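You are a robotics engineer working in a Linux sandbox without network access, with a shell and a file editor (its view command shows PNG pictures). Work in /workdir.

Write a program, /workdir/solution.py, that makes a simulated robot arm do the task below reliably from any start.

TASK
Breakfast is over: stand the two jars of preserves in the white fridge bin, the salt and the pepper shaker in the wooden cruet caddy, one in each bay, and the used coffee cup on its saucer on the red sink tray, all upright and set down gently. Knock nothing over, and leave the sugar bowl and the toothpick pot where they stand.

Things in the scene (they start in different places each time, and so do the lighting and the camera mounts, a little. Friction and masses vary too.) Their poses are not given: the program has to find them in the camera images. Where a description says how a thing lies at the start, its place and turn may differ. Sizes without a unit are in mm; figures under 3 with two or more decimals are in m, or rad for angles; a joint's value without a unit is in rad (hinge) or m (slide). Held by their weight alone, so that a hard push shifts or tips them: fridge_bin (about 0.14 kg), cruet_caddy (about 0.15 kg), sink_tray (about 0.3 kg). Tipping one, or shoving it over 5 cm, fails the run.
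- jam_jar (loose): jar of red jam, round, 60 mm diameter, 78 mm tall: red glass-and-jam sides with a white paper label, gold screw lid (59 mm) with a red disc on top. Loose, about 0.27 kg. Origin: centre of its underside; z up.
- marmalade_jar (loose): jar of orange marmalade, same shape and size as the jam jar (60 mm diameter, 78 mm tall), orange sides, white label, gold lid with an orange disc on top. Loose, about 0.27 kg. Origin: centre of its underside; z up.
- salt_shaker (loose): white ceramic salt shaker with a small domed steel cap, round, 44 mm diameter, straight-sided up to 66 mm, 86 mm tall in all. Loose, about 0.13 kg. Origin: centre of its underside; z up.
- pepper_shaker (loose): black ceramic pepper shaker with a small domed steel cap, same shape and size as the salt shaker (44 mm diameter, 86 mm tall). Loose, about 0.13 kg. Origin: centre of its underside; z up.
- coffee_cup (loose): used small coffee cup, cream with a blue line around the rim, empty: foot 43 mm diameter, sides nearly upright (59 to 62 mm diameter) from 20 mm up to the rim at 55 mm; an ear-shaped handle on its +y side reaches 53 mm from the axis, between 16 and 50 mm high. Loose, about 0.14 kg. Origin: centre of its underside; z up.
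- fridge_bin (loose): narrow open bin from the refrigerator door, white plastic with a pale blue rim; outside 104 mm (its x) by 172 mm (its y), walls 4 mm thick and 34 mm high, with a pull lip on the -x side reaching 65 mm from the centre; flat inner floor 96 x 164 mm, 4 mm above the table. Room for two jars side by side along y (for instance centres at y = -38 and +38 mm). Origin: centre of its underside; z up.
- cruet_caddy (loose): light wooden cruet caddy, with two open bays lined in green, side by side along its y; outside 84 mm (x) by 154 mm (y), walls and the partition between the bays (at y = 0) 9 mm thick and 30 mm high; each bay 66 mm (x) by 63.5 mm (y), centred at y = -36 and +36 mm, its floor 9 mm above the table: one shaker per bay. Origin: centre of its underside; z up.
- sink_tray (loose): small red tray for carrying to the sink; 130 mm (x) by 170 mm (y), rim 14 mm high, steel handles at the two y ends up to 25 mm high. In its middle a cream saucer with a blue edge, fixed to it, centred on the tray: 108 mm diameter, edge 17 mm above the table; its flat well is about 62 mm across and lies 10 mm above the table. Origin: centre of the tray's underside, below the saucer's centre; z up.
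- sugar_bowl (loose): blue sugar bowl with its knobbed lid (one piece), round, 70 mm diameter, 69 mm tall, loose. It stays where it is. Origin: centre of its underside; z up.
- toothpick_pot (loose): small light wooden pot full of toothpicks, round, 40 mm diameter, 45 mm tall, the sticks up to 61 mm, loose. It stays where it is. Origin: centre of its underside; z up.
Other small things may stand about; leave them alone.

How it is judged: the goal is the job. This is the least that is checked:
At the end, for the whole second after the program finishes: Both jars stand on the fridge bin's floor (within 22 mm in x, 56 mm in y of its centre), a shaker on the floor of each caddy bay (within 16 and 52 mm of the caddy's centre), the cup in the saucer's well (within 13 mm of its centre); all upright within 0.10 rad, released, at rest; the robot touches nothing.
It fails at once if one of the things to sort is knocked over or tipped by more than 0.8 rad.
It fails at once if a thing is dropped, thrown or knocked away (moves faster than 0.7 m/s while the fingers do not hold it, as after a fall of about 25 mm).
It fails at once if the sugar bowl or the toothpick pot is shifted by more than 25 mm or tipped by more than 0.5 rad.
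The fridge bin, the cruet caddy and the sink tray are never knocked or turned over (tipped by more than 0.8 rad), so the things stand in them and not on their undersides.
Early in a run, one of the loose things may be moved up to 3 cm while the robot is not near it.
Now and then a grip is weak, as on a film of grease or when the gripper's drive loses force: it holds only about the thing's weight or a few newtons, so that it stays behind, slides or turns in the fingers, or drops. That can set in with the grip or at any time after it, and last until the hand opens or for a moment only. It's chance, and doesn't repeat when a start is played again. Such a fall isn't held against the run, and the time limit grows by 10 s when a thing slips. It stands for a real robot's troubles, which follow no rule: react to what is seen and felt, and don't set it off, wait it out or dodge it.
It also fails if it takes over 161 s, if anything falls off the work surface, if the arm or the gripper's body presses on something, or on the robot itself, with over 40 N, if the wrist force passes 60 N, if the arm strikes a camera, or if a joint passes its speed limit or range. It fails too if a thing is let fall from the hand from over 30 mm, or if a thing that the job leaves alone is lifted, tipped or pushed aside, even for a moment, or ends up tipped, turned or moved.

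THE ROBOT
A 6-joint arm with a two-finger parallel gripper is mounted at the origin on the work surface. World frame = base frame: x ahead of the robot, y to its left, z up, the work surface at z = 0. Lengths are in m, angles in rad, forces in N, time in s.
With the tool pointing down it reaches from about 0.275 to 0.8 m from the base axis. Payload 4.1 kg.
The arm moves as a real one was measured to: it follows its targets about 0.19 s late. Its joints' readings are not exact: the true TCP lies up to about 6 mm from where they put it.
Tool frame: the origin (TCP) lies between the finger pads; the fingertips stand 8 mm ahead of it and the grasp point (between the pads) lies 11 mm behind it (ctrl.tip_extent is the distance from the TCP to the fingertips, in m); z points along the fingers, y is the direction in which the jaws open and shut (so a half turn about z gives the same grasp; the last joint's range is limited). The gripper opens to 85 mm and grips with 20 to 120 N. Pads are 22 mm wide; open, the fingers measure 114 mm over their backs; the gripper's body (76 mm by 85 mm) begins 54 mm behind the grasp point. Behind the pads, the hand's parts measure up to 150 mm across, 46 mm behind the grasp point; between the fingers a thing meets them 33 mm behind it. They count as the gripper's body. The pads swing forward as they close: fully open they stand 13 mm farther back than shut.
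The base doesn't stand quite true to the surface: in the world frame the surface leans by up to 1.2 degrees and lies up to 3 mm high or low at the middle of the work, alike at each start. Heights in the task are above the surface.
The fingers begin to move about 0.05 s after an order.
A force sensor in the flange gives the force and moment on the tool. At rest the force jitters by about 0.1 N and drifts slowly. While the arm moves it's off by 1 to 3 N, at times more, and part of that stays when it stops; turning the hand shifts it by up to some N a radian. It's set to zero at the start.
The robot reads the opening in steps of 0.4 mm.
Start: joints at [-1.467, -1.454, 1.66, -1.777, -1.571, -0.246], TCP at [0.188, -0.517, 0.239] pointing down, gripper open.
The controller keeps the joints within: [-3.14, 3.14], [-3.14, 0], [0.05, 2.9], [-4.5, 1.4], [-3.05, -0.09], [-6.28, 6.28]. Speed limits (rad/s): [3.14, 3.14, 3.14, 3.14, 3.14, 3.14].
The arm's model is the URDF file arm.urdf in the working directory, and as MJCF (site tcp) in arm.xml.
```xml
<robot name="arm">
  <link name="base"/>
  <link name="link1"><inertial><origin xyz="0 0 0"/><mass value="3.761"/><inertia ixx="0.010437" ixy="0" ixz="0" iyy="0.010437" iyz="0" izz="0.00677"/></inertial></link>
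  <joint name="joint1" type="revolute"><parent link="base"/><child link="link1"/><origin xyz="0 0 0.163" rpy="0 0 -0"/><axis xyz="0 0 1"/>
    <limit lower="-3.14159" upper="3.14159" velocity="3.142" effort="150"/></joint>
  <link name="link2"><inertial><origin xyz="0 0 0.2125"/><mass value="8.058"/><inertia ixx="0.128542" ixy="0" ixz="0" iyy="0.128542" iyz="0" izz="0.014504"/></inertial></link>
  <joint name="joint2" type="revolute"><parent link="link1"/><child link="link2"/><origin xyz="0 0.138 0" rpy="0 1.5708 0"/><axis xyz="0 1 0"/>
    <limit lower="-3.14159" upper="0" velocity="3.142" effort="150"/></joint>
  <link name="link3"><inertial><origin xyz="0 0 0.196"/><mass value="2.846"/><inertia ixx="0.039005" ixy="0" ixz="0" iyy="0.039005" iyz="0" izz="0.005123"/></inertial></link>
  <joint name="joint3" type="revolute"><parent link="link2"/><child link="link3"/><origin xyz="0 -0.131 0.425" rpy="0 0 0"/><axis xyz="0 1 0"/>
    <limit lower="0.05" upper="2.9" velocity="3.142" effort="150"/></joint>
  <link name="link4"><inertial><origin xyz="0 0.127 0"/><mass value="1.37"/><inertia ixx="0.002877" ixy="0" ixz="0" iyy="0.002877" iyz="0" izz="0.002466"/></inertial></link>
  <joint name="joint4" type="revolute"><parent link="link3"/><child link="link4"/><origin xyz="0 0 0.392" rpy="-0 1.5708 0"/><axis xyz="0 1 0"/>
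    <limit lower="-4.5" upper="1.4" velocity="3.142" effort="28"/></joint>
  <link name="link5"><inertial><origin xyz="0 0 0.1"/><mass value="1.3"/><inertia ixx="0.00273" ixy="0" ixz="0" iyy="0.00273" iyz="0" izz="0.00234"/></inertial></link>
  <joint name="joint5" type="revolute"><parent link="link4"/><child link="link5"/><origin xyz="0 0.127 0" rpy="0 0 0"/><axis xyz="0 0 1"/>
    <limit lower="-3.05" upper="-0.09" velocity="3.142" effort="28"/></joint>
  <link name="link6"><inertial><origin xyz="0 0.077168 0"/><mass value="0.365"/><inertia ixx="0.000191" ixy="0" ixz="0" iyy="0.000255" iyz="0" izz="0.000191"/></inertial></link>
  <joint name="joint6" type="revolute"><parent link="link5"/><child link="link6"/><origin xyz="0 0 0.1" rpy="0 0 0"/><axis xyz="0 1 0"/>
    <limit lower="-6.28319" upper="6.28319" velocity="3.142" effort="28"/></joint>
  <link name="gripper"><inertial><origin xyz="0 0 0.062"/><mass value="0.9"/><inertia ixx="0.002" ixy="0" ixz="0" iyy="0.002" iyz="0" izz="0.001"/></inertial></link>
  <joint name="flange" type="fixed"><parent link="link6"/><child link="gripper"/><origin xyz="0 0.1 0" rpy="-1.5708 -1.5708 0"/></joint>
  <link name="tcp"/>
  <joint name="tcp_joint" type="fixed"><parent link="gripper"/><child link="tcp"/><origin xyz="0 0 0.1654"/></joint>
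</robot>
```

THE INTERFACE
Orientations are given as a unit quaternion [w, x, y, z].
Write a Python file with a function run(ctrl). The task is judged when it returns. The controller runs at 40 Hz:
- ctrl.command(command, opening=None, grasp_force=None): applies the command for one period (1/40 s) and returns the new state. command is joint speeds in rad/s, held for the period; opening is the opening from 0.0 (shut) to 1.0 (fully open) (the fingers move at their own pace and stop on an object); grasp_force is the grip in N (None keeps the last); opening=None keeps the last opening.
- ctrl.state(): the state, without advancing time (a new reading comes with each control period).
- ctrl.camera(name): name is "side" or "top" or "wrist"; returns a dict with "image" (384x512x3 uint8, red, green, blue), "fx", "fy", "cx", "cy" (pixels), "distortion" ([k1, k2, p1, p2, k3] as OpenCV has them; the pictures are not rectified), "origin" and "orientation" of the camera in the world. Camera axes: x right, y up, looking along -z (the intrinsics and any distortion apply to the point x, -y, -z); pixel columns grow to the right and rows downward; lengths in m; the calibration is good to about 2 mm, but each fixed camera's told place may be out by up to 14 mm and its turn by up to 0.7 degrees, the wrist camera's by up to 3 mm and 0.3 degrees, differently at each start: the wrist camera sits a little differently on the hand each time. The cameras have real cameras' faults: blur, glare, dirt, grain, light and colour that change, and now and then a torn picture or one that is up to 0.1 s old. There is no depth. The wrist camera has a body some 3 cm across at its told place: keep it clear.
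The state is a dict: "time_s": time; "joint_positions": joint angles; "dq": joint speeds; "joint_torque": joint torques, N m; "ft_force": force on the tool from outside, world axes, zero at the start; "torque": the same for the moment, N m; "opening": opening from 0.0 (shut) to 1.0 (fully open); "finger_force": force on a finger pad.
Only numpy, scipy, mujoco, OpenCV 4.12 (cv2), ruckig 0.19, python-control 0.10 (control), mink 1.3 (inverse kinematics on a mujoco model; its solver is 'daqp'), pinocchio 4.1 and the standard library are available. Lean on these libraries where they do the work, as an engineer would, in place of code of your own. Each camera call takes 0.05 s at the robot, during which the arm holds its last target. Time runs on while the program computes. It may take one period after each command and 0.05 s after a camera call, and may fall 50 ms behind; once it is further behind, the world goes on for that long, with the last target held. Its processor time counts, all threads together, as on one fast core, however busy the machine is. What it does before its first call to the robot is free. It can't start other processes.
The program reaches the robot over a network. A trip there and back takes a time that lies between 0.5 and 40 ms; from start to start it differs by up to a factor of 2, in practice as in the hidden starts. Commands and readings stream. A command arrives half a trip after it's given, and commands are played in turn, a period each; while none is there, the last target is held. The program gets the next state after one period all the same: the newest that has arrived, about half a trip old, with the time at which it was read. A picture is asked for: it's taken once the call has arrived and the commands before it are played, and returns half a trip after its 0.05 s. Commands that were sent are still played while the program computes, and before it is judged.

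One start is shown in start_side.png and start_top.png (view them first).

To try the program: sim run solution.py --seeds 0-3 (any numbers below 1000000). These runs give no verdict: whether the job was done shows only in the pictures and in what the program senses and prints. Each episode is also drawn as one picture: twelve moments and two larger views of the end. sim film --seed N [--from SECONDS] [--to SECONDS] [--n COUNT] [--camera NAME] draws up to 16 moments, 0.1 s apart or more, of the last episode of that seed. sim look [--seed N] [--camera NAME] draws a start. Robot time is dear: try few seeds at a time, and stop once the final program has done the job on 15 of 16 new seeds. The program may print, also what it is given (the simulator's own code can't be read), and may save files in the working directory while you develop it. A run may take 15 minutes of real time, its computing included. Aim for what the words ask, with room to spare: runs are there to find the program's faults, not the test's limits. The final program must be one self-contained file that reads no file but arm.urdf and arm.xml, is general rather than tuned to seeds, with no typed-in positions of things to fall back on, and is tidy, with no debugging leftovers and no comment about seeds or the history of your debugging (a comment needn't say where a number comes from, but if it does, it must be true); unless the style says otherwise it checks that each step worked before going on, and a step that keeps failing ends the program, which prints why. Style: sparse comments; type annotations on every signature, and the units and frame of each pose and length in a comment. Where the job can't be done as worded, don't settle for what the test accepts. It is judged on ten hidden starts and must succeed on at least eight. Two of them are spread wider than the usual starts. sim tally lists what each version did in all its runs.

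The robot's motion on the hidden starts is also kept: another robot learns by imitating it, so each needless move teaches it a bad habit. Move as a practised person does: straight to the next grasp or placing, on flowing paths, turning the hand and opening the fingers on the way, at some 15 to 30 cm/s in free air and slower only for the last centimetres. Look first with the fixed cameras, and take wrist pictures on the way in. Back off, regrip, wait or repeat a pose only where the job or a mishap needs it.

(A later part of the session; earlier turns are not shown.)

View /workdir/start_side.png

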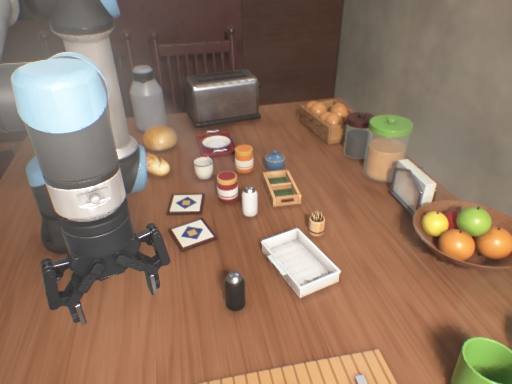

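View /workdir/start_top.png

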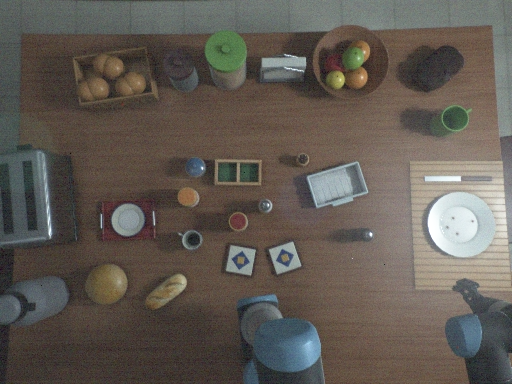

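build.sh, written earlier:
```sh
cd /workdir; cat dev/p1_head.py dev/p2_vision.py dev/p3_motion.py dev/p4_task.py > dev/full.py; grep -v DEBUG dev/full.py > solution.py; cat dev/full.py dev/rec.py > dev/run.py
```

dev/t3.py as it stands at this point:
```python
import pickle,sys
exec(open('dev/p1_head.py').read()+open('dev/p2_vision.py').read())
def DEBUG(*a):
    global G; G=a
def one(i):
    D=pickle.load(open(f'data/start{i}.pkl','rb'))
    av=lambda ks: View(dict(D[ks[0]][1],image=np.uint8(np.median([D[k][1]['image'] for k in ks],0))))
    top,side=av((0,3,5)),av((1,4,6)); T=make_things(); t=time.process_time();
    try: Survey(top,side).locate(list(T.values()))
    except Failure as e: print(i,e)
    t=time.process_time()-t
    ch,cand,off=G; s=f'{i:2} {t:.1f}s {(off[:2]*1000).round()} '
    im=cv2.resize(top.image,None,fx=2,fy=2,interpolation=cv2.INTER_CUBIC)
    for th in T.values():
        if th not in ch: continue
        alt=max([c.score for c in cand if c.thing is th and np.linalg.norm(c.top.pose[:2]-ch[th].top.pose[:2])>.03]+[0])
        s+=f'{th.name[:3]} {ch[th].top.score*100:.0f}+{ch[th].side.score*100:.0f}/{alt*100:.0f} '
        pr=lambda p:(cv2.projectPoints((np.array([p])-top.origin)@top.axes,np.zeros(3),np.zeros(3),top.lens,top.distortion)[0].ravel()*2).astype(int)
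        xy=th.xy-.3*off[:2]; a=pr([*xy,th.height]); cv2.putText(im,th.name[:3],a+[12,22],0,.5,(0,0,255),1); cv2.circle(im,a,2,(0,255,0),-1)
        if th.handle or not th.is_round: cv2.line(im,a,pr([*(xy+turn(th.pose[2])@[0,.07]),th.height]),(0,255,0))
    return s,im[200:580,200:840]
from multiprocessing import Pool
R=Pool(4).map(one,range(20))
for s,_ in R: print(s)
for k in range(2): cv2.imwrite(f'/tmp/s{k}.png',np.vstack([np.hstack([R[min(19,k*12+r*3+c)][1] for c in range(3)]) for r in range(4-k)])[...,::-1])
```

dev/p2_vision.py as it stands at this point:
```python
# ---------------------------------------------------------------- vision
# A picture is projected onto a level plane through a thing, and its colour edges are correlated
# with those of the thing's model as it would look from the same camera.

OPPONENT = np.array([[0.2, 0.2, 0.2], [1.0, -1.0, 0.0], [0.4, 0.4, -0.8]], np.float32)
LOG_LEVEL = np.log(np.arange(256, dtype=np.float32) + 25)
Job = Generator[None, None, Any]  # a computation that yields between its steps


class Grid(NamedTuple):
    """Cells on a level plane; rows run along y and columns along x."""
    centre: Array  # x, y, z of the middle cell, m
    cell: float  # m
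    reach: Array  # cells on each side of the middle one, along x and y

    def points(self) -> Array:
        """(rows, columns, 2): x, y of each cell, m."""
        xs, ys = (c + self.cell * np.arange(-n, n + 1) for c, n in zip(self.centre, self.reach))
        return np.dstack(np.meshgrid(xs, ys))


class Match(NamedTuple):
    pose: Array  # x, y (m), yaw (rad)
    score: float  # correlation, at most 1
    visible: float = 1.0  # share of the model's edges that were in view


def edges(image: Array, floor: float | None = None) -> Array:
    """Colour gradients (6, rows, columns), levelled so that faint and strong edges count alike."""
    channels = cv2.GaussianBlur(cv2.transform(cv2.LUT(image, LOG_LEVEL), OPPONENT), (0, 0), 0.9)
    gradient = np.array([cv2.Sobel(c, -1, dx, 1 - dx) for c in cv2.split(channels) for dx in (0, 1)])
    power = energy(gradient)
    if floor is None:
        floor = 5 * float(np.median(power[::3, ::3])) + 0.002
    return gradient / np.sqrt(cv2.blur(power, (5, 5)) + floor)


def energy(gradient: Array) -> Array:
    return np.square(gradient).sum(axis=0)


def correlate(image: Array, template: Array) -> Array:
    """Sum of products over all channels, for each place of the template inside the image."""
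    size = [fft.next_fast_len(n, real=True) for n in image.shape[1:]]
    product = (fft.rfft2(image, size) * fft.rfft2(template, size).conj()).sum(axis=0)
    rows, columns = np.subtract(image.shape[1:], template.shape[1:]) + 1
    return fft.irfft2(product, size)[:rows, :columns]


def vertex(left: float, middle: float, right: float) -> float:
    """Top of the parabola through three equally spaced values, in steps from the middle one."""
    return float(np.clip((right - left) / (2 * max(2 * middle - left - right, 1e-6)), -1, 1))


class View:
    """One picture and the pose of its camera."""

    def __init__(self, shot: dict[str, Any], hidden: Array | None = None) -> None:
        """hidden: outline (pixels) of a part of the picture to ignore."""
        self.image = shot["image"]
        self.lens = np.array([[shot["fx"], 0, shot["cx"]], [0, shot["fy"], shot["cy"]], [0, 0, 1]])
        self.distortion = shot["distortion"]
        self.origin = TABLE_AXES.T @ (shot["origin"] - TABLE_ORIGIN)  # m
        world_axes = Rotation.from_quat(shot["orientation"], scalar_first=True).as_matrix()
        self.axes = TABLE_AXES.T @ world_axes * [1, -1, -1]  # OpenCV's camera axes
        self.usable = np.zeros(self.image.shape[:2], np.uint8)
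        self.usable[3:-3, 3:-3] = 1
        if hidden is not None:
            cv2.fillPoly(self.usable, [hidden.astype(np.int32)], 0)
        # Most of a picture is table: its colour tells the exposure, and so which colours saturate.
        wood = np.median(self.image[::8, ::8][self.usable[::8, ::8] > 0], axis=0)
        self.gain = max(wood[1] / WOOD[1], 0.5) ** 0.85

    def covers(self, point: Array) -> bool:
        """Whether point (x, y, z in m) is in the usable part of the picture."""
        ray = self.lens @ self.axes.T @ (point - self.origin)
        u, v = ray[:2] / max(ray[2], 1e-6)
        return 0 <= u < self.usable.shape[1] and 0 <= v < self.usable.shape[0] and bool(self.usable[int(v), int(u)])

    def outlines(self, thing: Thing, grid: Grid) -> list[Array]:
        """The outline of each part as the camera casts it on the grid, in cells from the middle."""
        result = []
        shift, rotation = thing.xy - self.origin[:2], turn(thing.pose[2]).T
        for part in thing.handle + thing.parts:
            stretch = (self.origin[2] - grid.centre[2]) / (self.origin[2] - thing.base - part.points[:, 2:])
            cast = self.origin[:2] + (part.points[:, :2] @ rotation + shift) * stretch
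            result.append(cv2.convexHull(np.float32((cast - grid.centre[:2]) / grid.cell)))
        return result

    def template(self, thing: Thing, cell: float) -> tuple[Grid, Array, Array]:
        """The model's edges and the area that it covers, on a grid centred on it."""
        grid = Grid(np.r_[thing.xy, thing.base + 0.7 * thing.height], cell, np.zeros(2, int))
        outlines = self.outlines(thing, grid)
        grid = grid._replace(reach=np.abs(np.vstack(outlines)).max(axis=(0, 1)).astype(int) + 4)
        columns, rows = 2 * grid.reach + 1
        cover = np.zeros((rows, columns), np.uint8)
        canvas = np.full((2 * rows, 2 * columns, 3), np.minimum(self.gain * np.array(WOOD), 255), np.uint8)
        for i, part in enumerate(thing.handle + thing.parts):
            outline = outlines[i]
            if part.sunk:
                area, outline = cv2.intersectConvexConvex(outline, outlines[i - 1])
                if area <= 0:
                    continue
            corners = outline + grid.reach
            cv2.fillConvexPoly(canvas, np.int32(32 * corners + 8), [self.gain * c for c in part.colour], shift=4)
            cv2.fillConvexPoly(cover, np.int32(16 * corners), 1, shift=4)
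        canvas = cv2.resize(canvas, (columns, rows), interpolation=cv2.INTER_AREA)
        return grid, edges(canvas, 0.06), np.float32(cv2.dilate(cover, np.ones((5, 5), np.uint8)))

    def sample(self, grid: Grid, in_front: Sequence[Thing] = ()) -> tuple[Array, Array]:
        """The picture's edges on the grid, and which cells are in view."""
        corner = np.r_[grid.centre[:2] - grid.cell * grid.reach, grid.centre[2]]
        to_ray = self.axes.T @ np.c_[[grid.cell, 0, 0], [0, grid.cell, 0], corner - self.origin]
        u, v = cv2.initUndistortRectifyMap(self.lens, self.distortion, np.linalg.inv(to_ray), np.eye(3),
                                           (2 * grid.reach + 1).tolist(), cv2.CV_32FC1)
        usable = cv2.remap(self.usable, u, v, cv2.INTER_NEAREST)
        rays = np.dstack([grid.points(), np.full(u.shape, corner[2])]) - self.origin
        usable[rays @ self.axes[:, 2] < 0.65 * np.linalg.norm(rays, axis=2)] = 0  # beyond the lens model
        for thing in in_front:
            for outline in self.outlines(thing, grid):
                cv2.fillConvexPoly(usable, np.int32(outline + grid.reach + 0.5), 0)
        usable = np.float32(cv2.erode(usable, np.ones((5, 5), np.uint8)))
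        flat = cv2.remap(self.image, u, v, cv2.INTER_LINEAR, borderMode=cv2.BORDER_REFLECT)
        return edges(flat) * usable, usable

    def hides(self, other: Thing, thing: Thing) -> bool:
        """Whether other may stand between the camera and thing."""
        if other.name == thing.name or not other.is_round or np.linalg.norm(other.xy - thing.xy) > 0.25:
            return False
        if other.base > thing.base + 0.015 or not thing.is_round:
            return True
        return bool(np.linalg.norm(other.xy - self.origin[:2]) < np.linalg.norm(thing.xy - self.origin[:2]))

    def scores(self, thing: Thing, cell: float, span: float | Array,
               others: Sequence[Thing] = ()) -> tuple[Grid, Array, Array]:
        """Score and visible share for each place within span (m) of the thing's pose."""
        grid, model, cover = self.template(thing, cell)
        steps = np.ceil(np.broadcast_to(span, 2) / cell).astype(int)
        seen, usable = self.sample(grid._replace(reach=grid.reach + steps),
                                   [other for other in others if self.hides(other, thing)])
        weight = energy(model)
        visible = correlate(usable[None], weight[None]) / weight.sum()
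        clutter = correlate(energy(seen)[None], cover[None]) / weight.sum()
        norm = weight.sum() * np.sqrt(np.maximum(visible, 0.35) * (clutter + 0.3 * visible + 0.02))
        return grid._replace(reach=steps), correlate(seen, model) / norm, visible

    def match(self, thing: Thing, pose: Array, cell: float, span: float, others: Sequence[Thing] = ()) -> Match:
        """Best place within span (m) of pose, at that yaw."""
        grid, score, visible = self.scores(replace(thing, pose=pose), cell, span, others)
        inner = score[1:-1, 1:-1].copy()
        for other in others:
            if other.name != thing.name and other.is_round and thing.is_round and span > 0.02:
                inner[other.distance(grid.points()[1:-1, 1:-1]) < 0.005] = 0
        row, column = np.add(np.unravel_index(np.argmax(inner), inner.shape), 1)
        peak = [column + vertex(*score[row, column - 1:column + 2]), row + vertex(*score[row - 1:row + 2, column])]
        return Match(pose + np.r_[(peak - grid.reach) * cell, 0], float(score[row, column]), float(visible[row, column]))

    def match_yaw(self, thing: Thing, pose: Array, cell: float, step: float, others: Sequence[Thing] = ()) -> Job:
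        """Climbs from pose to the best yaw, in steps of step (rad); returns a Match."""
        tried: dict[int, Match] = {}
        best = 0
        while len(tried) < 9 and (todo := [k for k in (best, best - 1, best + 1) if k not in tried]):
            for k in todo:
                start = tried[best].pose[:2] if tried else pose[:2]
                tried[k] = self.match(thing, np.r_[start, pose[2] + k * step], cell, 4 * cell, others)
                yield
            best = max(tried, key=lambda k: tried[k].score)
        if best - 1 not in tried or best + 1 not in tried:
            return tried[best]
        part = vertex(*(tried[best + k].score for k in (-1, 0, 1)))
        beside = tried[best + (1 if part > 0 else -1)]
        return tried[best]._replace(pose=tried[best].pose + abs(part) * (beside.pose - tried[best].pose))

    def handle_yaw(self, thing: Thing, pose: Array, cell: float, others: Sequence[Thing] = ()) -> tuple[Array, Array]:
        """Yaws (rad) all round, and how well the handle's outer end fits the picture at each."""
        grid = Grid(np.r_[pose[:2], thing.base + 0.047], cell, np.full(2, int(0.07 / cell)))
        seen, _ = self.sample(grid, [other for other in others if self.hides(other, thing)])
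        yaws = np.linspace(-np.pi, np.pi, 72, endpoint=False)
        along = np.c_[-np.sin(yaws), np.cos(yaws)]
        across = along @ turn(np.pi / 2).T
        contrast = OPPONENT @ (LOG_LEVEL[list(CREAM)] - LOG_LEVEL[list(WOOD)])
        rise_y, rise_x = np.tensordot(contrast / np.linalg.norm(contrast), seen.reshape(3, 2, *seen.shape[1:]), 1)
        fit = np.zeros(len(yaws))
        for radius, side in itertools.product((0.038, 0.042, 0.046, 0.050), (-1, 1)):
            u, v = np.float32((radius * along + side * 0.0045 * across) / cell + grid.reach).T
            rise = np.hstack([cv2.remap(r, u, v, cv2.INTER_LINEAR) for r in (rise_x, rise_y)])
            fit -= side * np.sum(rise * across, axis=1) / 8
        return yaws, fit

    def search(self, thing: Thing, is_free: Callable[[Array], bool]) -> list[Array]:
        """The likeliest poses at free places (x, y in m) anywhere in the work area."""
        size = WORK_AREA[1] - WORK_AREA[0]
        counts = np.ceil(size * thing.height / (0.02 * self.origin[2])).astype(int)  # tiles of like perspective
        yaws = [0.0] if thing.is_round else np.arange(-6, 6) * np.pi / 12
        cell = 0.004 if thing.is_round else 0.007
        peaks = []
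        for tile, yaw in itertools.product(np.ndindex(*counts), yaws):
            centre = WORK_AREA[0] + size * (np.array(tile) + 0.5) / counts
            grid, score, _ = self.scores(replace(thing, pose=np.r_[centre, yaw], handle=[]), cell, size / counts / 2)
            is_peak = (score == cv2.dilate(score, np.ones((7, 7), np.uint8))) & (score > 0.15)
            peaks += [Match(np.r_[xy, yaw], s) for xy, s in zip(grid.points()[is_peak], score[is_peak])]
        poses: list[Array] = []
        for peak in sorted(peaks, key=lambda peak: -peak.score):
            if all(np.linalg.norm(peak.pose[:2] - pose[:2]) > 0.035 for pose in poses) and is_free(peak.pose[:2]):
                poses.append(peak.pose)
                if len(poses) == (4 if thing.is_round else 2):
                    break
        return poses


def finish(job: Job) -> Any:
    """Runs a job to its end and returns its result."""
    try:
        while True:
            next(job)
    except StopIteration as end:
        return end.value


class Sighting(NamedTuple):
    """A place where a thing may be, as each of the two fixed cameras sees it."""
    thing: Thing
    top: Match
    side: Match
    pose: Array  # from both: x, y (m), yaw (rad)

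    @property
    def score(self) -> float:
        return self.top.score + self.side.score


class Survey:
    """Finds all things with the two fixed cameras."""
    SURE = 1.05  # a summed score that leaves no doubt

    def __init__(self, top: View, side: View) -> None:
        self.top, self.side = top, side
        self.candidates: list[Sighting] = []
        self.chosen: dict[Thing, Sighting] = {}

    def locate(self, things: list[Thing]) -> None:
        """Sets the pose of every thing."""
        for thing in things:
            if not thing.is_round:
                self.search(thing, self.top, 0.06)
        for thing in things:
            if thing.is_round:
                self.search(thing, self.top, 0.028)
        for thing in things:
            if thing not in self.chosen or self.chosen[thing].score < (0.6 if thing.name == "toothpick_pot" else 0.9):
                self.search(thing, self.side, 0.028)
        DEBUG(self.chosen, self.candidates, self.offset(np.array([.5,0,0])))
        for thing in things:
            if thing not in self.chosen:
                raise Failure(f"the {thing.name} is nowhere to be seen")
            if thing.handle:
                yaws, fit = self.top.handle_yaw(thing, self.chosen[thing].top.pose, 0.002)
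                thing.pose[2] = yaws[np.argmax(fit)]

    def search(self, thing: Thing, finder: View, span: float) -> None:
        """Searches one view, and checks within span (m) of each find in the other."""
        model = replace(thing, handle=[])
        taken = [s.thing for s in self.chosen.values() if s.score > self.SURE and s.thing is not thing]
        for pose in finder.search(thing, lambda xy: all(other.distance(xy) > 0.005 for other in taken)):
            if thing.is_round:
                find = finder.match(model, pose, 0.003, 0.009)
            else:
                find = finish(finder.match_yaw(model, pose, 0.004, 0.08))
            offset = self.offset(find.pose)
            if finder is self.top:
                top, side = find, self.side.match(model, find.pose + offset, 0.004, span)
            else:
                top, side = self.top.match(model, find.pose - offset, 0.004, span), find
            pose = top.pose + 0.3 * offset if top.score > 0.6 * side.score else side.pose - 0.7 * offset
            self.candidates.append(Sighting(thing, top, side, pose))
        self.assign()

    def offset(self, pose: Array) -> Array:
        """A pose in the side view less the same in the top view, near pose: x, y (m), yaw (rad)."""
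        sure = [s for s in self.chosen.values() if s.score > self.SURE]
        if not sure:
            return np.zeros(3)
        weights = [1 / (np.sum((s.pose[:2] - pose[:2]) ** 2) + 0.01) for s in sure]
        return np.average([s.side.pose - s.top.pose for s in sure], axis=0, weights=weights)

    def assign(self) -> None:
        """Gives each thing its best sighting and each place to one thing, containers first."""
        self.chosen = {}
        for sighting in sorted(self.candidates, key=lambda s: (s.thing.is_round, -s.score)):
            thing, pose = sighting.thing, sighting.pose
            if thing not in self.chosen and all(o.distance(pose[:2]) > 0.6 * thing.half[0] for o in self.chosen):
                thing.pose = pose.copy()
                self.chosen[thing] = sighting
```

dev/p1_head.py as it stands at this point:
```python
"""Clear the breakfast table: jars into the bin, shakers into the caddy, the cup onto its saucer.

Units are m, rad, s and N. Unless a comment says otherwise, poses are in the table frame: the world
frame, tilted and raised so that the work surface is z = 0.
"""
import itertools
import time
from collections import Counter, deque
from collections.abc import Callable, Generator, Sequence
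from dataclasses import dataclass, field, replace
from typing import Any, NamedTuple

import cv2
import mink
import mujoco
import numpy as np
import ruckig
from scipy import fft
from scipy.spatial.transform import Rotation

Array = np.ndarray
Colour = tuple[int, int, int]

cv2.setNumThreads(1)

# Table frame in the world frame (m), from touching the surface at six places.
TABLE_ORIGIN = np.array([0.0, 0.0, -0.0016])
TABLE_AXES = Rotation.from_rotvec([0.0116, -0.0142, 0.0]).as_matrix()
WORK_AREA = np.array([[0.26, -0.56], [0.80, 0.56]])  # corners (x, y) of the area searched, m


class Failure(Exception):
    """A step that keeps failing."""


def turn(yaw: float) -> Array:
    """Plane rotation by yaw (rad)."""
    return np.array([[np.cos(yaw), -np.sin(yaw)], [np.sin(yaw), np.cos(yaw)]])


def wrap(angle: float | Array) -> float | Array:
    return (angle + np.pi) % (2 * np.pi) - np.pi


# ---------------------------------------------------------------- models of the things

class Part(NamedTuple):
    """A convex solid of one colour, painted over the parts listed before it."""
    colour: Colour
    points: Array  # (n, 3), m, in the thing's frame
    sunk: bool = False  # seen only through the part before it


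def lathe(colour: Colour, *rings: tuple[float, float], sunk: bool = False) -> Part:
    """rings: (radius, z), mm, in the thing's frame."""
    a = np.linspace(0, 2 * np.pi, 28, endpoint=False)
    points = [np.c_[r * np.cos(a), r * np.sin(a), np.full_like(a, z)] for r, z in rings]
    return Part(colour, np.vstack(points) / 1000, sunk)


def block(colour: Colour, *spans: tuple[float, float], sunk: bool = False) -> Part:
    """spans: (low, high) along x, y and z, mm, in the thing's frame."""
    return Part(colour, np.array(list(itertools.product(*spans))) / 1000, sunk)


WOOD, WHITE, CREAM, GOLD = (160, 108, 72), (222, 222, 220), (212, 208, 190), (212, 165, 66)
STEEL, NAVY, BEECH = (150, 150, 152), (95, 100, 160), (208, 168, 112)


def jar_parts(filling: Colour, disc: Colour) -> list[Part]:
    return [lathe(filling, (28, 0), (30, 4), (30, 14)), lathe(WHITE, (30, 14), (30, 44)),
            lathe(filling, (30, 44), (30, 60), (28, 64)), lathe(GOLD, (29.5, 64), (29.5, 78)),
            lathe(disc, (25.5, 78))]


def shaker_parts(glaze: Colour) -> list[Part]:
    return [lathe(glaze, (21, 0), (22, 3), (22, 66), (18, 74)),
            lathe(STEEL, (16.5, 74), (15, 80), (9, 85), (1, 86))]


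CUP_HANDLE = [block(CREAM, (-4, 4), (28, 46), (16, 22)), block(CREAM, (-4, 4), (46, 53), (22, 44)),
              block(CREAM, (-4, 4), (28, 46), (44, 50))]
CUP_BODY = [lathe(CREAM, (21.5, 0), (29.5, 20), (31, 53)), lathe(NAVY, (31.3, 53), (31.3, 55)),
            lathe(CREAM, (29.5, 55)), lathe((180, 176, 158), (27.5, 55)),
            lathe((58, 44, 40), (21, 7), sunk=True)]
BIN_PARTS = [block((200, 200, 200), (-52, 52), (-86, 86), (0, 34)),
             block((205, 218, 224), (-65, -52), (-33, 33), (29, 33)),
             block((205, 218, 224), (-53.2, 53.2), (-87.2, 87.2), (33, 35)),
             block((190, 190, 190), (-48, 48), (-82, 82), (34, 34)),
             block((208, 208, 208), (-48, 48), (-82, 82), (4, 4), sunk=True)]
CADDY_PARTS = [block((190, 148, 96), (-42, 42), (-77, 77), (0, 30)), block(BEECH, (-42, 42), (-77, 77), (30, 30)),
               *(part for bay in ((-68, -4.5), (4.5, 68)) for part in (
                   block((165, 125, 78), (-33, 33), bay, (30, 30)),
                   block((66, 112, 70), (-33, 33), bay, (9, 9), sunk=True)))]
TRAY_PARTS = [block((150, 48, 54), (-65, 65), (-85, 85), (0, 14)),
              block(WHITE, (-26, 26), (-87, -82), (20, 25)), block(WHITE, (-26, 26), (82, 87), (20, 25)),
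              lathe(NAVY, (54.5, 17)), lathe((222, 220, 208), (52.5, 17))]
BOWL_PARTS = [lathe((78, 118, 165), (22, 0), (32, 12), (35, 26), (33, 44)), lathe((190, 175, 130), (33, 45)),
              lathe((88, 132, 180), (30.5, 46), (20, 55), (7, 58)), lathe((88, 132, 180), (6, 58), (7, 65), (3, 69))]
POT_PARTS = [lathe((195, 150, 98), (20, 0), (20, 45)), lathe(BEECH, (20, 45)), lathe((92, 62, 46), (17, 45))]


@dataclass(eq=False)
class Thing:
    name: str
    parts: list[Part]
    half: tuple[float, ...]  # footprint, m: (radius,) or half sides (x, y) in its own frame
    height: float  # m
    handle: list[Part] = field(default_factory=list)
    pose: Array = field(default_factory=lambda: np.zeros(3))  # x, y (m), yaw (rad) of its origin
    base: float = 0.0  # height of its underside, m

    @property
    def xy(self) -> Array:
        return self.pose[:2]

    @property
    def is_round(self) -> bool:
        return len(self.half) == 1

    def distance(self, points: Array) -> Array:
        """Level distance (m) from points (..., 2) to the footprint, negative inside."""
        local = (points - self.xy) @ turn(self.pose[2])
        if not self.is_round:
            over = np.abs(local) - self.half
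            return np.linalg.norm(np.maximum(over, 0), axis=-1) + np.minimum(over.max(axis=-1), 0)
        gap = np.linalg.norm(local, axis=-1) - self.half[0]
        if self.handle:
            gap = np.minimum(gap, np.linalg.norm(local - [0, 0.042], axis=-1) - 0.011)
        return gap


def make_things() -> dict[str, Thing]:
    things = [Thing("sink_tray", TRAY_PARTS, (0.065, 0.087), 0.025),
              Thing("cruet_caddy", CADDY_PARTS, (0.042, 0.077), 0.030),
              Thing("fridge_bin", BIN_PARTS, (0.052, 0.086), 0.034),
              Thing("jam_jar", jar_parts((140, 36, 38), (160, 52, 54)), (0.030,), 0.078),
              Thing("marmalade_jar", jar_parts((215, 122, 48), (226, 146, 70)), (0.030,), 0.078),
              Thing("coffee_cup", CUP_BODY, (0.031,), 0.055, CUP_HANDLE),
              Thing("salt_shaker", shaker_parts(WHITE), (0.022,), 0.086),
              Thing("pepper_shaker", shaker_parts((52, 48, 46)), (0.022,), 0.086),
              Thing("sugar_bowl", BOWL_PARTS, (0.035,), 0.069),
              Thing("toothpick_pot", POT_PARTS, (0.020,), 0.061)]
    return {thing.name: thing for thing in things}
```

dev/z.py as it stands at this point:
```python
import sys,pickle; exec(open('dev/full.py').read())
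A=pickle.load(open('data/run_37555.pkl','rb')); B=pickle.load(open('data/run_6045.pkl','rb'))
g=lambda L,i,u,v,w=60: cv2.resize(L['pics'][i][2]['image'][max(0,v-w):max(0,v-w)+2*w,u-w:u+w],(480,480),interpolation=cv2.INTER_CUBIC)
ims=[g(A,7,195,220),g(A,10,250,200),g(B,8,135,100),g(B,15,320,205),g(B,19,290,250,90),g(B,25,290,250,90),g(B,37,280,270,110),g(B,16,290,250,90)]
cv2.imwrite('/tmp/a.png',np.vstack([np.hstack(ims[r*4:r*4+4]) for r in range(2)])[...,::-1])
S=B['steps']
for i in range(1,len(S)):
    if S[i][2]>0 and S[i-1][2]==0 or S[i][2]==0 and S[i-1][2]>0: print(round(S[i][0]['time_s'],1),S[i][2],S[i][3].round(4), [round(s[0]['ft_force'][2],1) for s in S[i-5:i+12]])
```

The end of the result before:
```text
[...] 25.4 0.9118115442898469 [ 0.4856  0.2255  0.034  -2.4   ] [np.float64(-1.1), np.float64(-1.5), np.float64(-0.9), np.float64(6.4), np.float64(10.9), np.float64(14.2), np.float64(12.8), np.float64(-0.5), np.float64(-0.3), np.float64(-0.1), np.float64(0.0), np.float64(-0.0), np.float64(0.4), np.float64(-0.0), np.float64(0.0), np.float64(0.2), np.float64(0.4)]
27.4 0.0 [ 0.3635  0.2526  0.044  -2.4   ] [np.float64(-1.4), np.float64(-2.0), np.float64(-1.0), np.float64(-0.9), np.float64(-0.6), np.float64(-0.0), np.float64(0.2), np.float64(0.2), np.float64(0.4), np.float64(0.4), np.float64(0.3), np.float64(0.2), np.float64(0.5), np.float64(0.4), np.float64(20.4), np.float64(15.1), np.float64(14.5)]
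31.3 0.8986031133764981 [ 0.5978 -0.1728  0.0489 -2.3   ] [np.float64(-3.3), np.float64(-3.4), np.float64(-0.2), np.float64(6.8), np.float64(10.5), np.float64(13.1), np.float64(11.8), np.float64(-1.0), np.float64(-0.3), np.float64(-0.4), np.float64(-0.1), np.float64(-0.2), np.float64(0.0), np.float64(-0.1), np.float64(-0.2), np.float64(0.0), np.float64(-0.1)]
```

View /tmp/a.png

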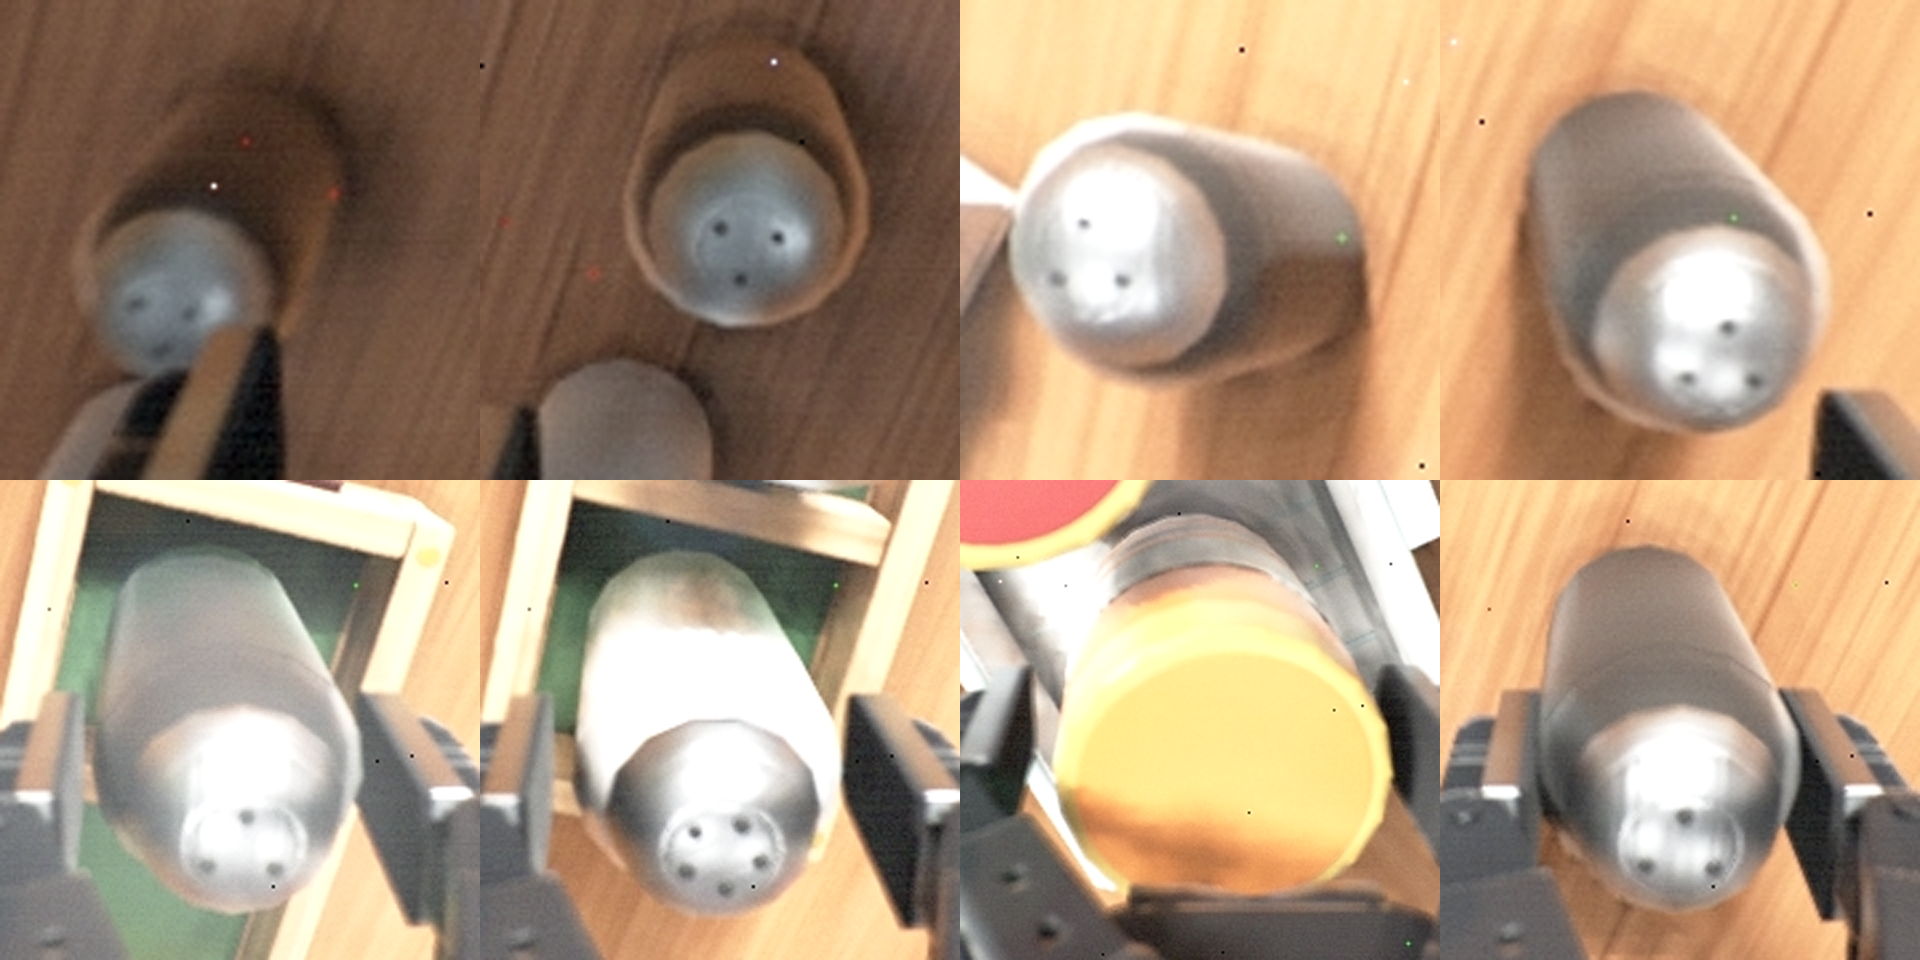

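```bash
cd /workdir; python - <<'E'
s=open('dev/p2_vision.py').read()
s=s.replace('''    """Colour gradients (6, rows, columns), levelled so that faint and strong edges count alike."""''','''    """Edge features (8, rows, columns), levelled so that faint and strong edges count alike.

    Six are colour gradients; two give the edge's direction alone, as a glaze may mirror any colour.
    """''')
s=s.replace('''    return gradient / np.sqrt(cv2.blur(power, (5, 5)) + floor)
''','''    gradient /= np.sqrt(cv2.blur(power, (5, 5)) + floor)
    down, right = gradient[::2], gradient[1::2]
    direction = np.array([energy(right) - energy(down), 2 * (right * down).sum(axis=0)])
    return np.concatenate([gradient, WD * direction / np.sqrt(energy(gradient) + 0.1)])
''').replace("seen.reshape(3, 2,","seen[:6].reshape(3, 2,").replace("self.gain * np.array(WOOD)","self.gain * np.array(thing.ground)").replace("Job = Gen","WD = 0.7\nJob = Gen")
open('dev/p2_vision.py','w').write(s)
s=open('dev/p1_head.py').read()
s=s.replace('''def shaker_parts(glaze: Colour) -> list[Part]:
    return [lathe(glaze, (21, 0), (22, 3), (22, 66), (18, 74)),''','''def shaker_parts(side: Colour, shoulder: Colour) -> list[Part]:
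    return [lathe(side, (21, 0), (22, 3), (22, 66)), lathe(shoulder, (21, 68), (18, 74)),''').replace("shaker_parts(WHITE)","shaker_parts(WHITE, WHITE)").replace("shaker_parts((52, 48, 46))","shaker_parts((88, 70, 58), (58, 54, 52))")
s=s.replace("    base: float = 0.0  # height of its underside, m\n","    base: float = 0.0  # height of its underside, m\n    ground: Colour = WOOD  # what it is seen against\n")
open('dev/p1_head.py','w').write(s)
E
sh dev/build.sh; cat > dev/t4.py <<'E'
import sys,pickle; exec(open('dev/full.py').read())
np.set_printoptions(suppress=True,linewidth=170,precision=1)
A=pickle.load(open('data/run_37555.pkl','rb')); B=pickle.load(open('data/run_6045.pkl','rb'))
def view(L,i):
    a=Arm.__new__(Arm); a.state=L['pics'][i][3]; a.tcp_in_camera=mink.SE3.identity(); a.ctrl=type('c',(),{'camera':lambda s,n:L['pics'][i][2]})(); return a.wrist_view()[0]
G=(66,112,70)
cases=[(A,i,'pepper_shaker',(.368,-.338),0,WOOD) for i in (7,8,10,12)]+[(B,i,'pepper_shaker',(.458,-.285),0,WOOD) for i in (7,8,9,14,15,16)]+[(B,19,'pepper_shaker',(.6865,.1036),.009,G),(B,25,'salt_shaker',(.678,.175),.009,G),(B,37,'marmalade_jar',(.598,-.172),.004,(190,190,190)),(B,13,'jam_jar',(.5756,-.2476),.004,(190,190,190)),(B,33,'marmalade_jar',(.3635,.2526),0,WOOD)]
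for L,i,n,xy,b,g in cases:
    v=view(L,i); th=replace(make_things()[n],base=b,ground=g); s=f'{i} {n[:6]}'
    for WD in (0,.7,1.1):
        m=v.match(th,np.r_[xy,0]+[.015,-.015,0],.003,.048); c=m.score
        _,sc,_=v.scores(replace(th,pose=m.pose),.003,.048); sc[11:22,11:22]=0
        for _ in range(2): m=v.match(th,m.pose,.0015,.009)
        s+=f' | {c:.2f}/{sc.max():.2f} {m.score:.2f} {str((m.pose[:2]-xy)*1000):13}'
    print(s)
E
python dev/t4.py;  OMP_NUM_THREADS=1 python dev/t3.py | cut -c1-200
```

```text
7 pepper | 0.44/0.34 0.30 [-8.  -2.7]   | 0.46/0.34 0.35 [-6.5 -2.3]   | 0.48/0.32 0.39 [-5.4 -1.6]  
8 pepper | 0.37/0.36 0.26 [ 2.8 -1. ]   | 0.40/0.29 0.31 [ 1.9 -1.2]   | 0.45/0.26 0.37 [-3.6 -1.4]  
10 pepper | 0.39/0.39 0.27 [2.4 0. ]     | 0.44/0.35 0.32 [ 1.7 -0.2]   | 0.47/0.31 0.38 [-3.2 -1.2]  
12 pepper | 0.41/0.38 0.28 [2.4 0. ]     | 0.44/0.35 0.33 [ 1.7 -0.2]   | 0.48/0.34 0.38 [-3.  -1.4]  
7 pepper | 0.58/0.24 0.50 [-0.   0.7]   | 0.57/0.19 0.50 [0.1 0.7]     | 0.56/0.24 0.50 [0.2 0.7]    
8 pepper | 0.56/0.28 0.44 [ 0.8 -0.6]   | 0.54/0.21 0.46 [ 0.8 -0.5]   | 0.53/0.18 0.48 [ 0.8 -0.5]  
9 pepper | 0.54/0.26 0.44 [ 1.1 -0.7]   | 0.52/0.20 0.46 [ 1.1 -0.6]   | 0.51/0.18 0.48 [ 1.1 -0.6]  
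14 pepper | 0.62/0.26 0.51 [0.1 0.3]     | 0.61/0.28 0.53 [-0.1 -0.2]   | 0.60/0.30 0.54 [-0.3 -0.5]  
15 pepper | 0.63/0.22 0.50 [-0.  -0.2]   | 0.63/0.19 0.54 [-0.3 -0.7]   | 0.63/0.21 0.56 [-0.4 -1. ]  
16 pepper | 0.58/0.17 0.54 [-1.3 -0.8]   | 0.57/0.17 0.55 [-1.1 -0.7]   | 0.56/0.18 0.55 [-1.  -0.7]  
19 pepper | 0.37/0.18 0.24 [0.  0.8]     | 0.39/0.18 0.29 [0.1 0.5]     | 0.40/0.19 0.33 [0.2 0.4]    
25 salt_s | 0.20/0.14 0.25 [-1.8  3.7]   | 0.29/0.15 0.29 [-1.4  2.2]   | 0.35/0.19 0.33 [-1.   0.9]  
37 marmal | 0.27/0.16 0.28 [10.2 15.8]   | 0.29/0.17 0.27 [10.3 15.7]   | 0.31/0.20 0.27 [10.3 15.6]  
13 jam_ja | 0.58/0.29 0.57 [-0.3  0.2]   | 0.61/0.28 0.60 [-0.3  0.3]   | 0.65/0.31 0.63 [-0.3  0.2]  
33 marmal | 0.45/0.26 0.44 [ 0.  -0.1]   | 0.51/0.24 0.53 [-0.  -0.2]   | 0.55/0.26 0.60 [-0.1 -0.3]  
 0 1.0s [ 10. -44.] sin 75+55/38 cru 67+49/64 fri 71+53/53 jam 56+52/73 mar 57+49/47 cof 74+61/82 sal 69+65/87 pep 57+54/77 sug 71+53/52 too 44+18/36 
 1 1.3s [-14. -13.] sin 63+58/35 cru 64+47/46 fri 65+72/61 jam 57+66/88 mar 60+54/40 cof 70+63/97 sal 71+48/97 pep 62+68/86 sug 69+71/55 too 45+41/46 
 2 0.9s [-4.  5.] sin 73+78/39 cru 67+68/71 fri 69+75/62 jam 52+67/72 mar 44+62/37 cof 70+70/99 sal 70+78/98 pep 63+65/81 sug 66+76/55 too 47+48/55 
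 3 1.1s [ -1. -11.] sin 75+48/31 cru 60+61/39 fri 68+61/51 jam 57+69/85 mar 65+51/41 cof 73+68/90 sal 56+70/99 pep 62+62/73 sug 67+66/49 too 36+40/61 
 4 1.5s [  3. -15.] sin 71+72/45 cru 58+56/40 fri 69+71/0 jam 62+66/75 mar 52+52/45 cof 65+67/89 sal 67+72/96 pep 60+60/80 sug 65+71/50 too 51+31/58 
 5 1.4s [-2.  6.] sin 76+67/43 cru 62+48/60 fri 66+82/62 jam 63+71/82 mar 49+56/42 cof 72+64/99 sal 70+75/102 pep 52+56/73 sug 66+71/62 too 53+44/65 
 6 1.4s [-10.   7.] sin 74+50/39 cru 66+50/37 fri 64+74/109 jam 60+66/70 mar 58+58/42 cof 74+61/97 sal 62+77/101 pep 59+54/78 sug 67+73/56 too 21+46/51 
 7 0.9s [10. 15.] sin 73+69/35 cru 66+50/51 fri 62+62/45 jam 61+68/68 mar 45+54/42 cof 72+64/91 sal 62+64/95 pep 63+56/80 sug 72+64/54 too 38+37/43 
 8 1.0s [ -4. -17.] sin 73+72/35 cru 64+59/45 fri 70+65/60 jam 67+68/79 mar 64+53/31 cof 71+57/92 sal 66+63/95 pep 59+60/75 sug 68+69/47 too 54+50/53 
 9 1.6s [-27.  -8.] sin 74+63/41 cru 64+62/47 fri 69+75/63 jam 51+37/32 mar 55+54/54 cof 70+70/100 sal 68+75/100 pep 43+74/72 sug 70+68/54 too 33+39/54 
10 1.4s [-0. 18.] sin 74+53/42 cru 65+57/90 fri 68+69/57 jam 55+62/34 mar 44+65/40 cof 74+66/87 sal 74+71/91 pep 52+72/77 sug 63+65/55 too 49+51/43 
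11 1.5s [-15.  -4.] sin 76+57/40 cru 69+66/65 fri 81+68/61 jam 53+68/43 mar 53+45/38 cof 71+71/98 sal 76+66/102 pep 66+45/87 sug 72+70/58 too 48+38/44 
12 1.3s [-20.  -9.] sin 78+69/41 cru 69+62/73 fri 68+73/64 jam 60+70/87 mar 49+66/39 cof 72+62/94 sal 66+72/99 pep 64+65/73 sug 68+72/45 too 40+46/57 
13 1.2s [18.  9.] sin 69+73/42 cru 57+63/54 fri 76+66/57 jam 49+65/46 mar 52+56/53 cof 62+61/97 sal 40+78/100 pep 48+67/71 sug 68+73/56 too 28+47/58 
14 1.0s [ -5. -15.] sin 77+59/38 cru 66+62/77 fri 72+61/65 jam 64+64/87 mar 57+59/46 cof 74+50/88 sal 58+67/100 pep 60+58/69 sug 68+64/49 too 55+39/65 
15 1.1s [ -8. -30.] sin 75+58/33 cru 65+67/73 fri 70+73/64 jam 61+55/32 mar 50+61/38 cof 71+62/85 sal 69+66/95 pep 57+37/69 sug 69+60/48 too 39+36/43 
16 1.4s [10.  2.] sin 74+58/36 cru 68+57/63 fri 77+74/63 jam 52+67/71 mar 49+56/44 cof 70+55/99 sal 75+71/102 pep 62+58/73 sug 72+68/51 too 44+52/45 
17 1.3s [  5. -20.] sin 76+71/47 cru 56+56/43 fri 66+64/46 jam 59+69/31 mar 58+53/39 cof 71+58/92 sal 64+69/101 pep 66+47/83 sug 66+68/49 too 45+44/46 
18 0.9s [ -8. -15.] sin 73+59/34 cru 57+53/43 fri 70+80/56 jam 58+71/83 mar 59+55/42 cof 71+65/93 sal 64+75/97 pep 53+70/78 sug 70+71/57 too 29+39/64 
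19 1.0s [-4. 11.] sin 76+74/53 cru 56+67/61 fri 77+66/74 jam 52+70/85 mar 24+48/54 cof 70+61/94 sal 74+64/100 pep 65+65/66 sug 69+62/59 too 35+43/54
```

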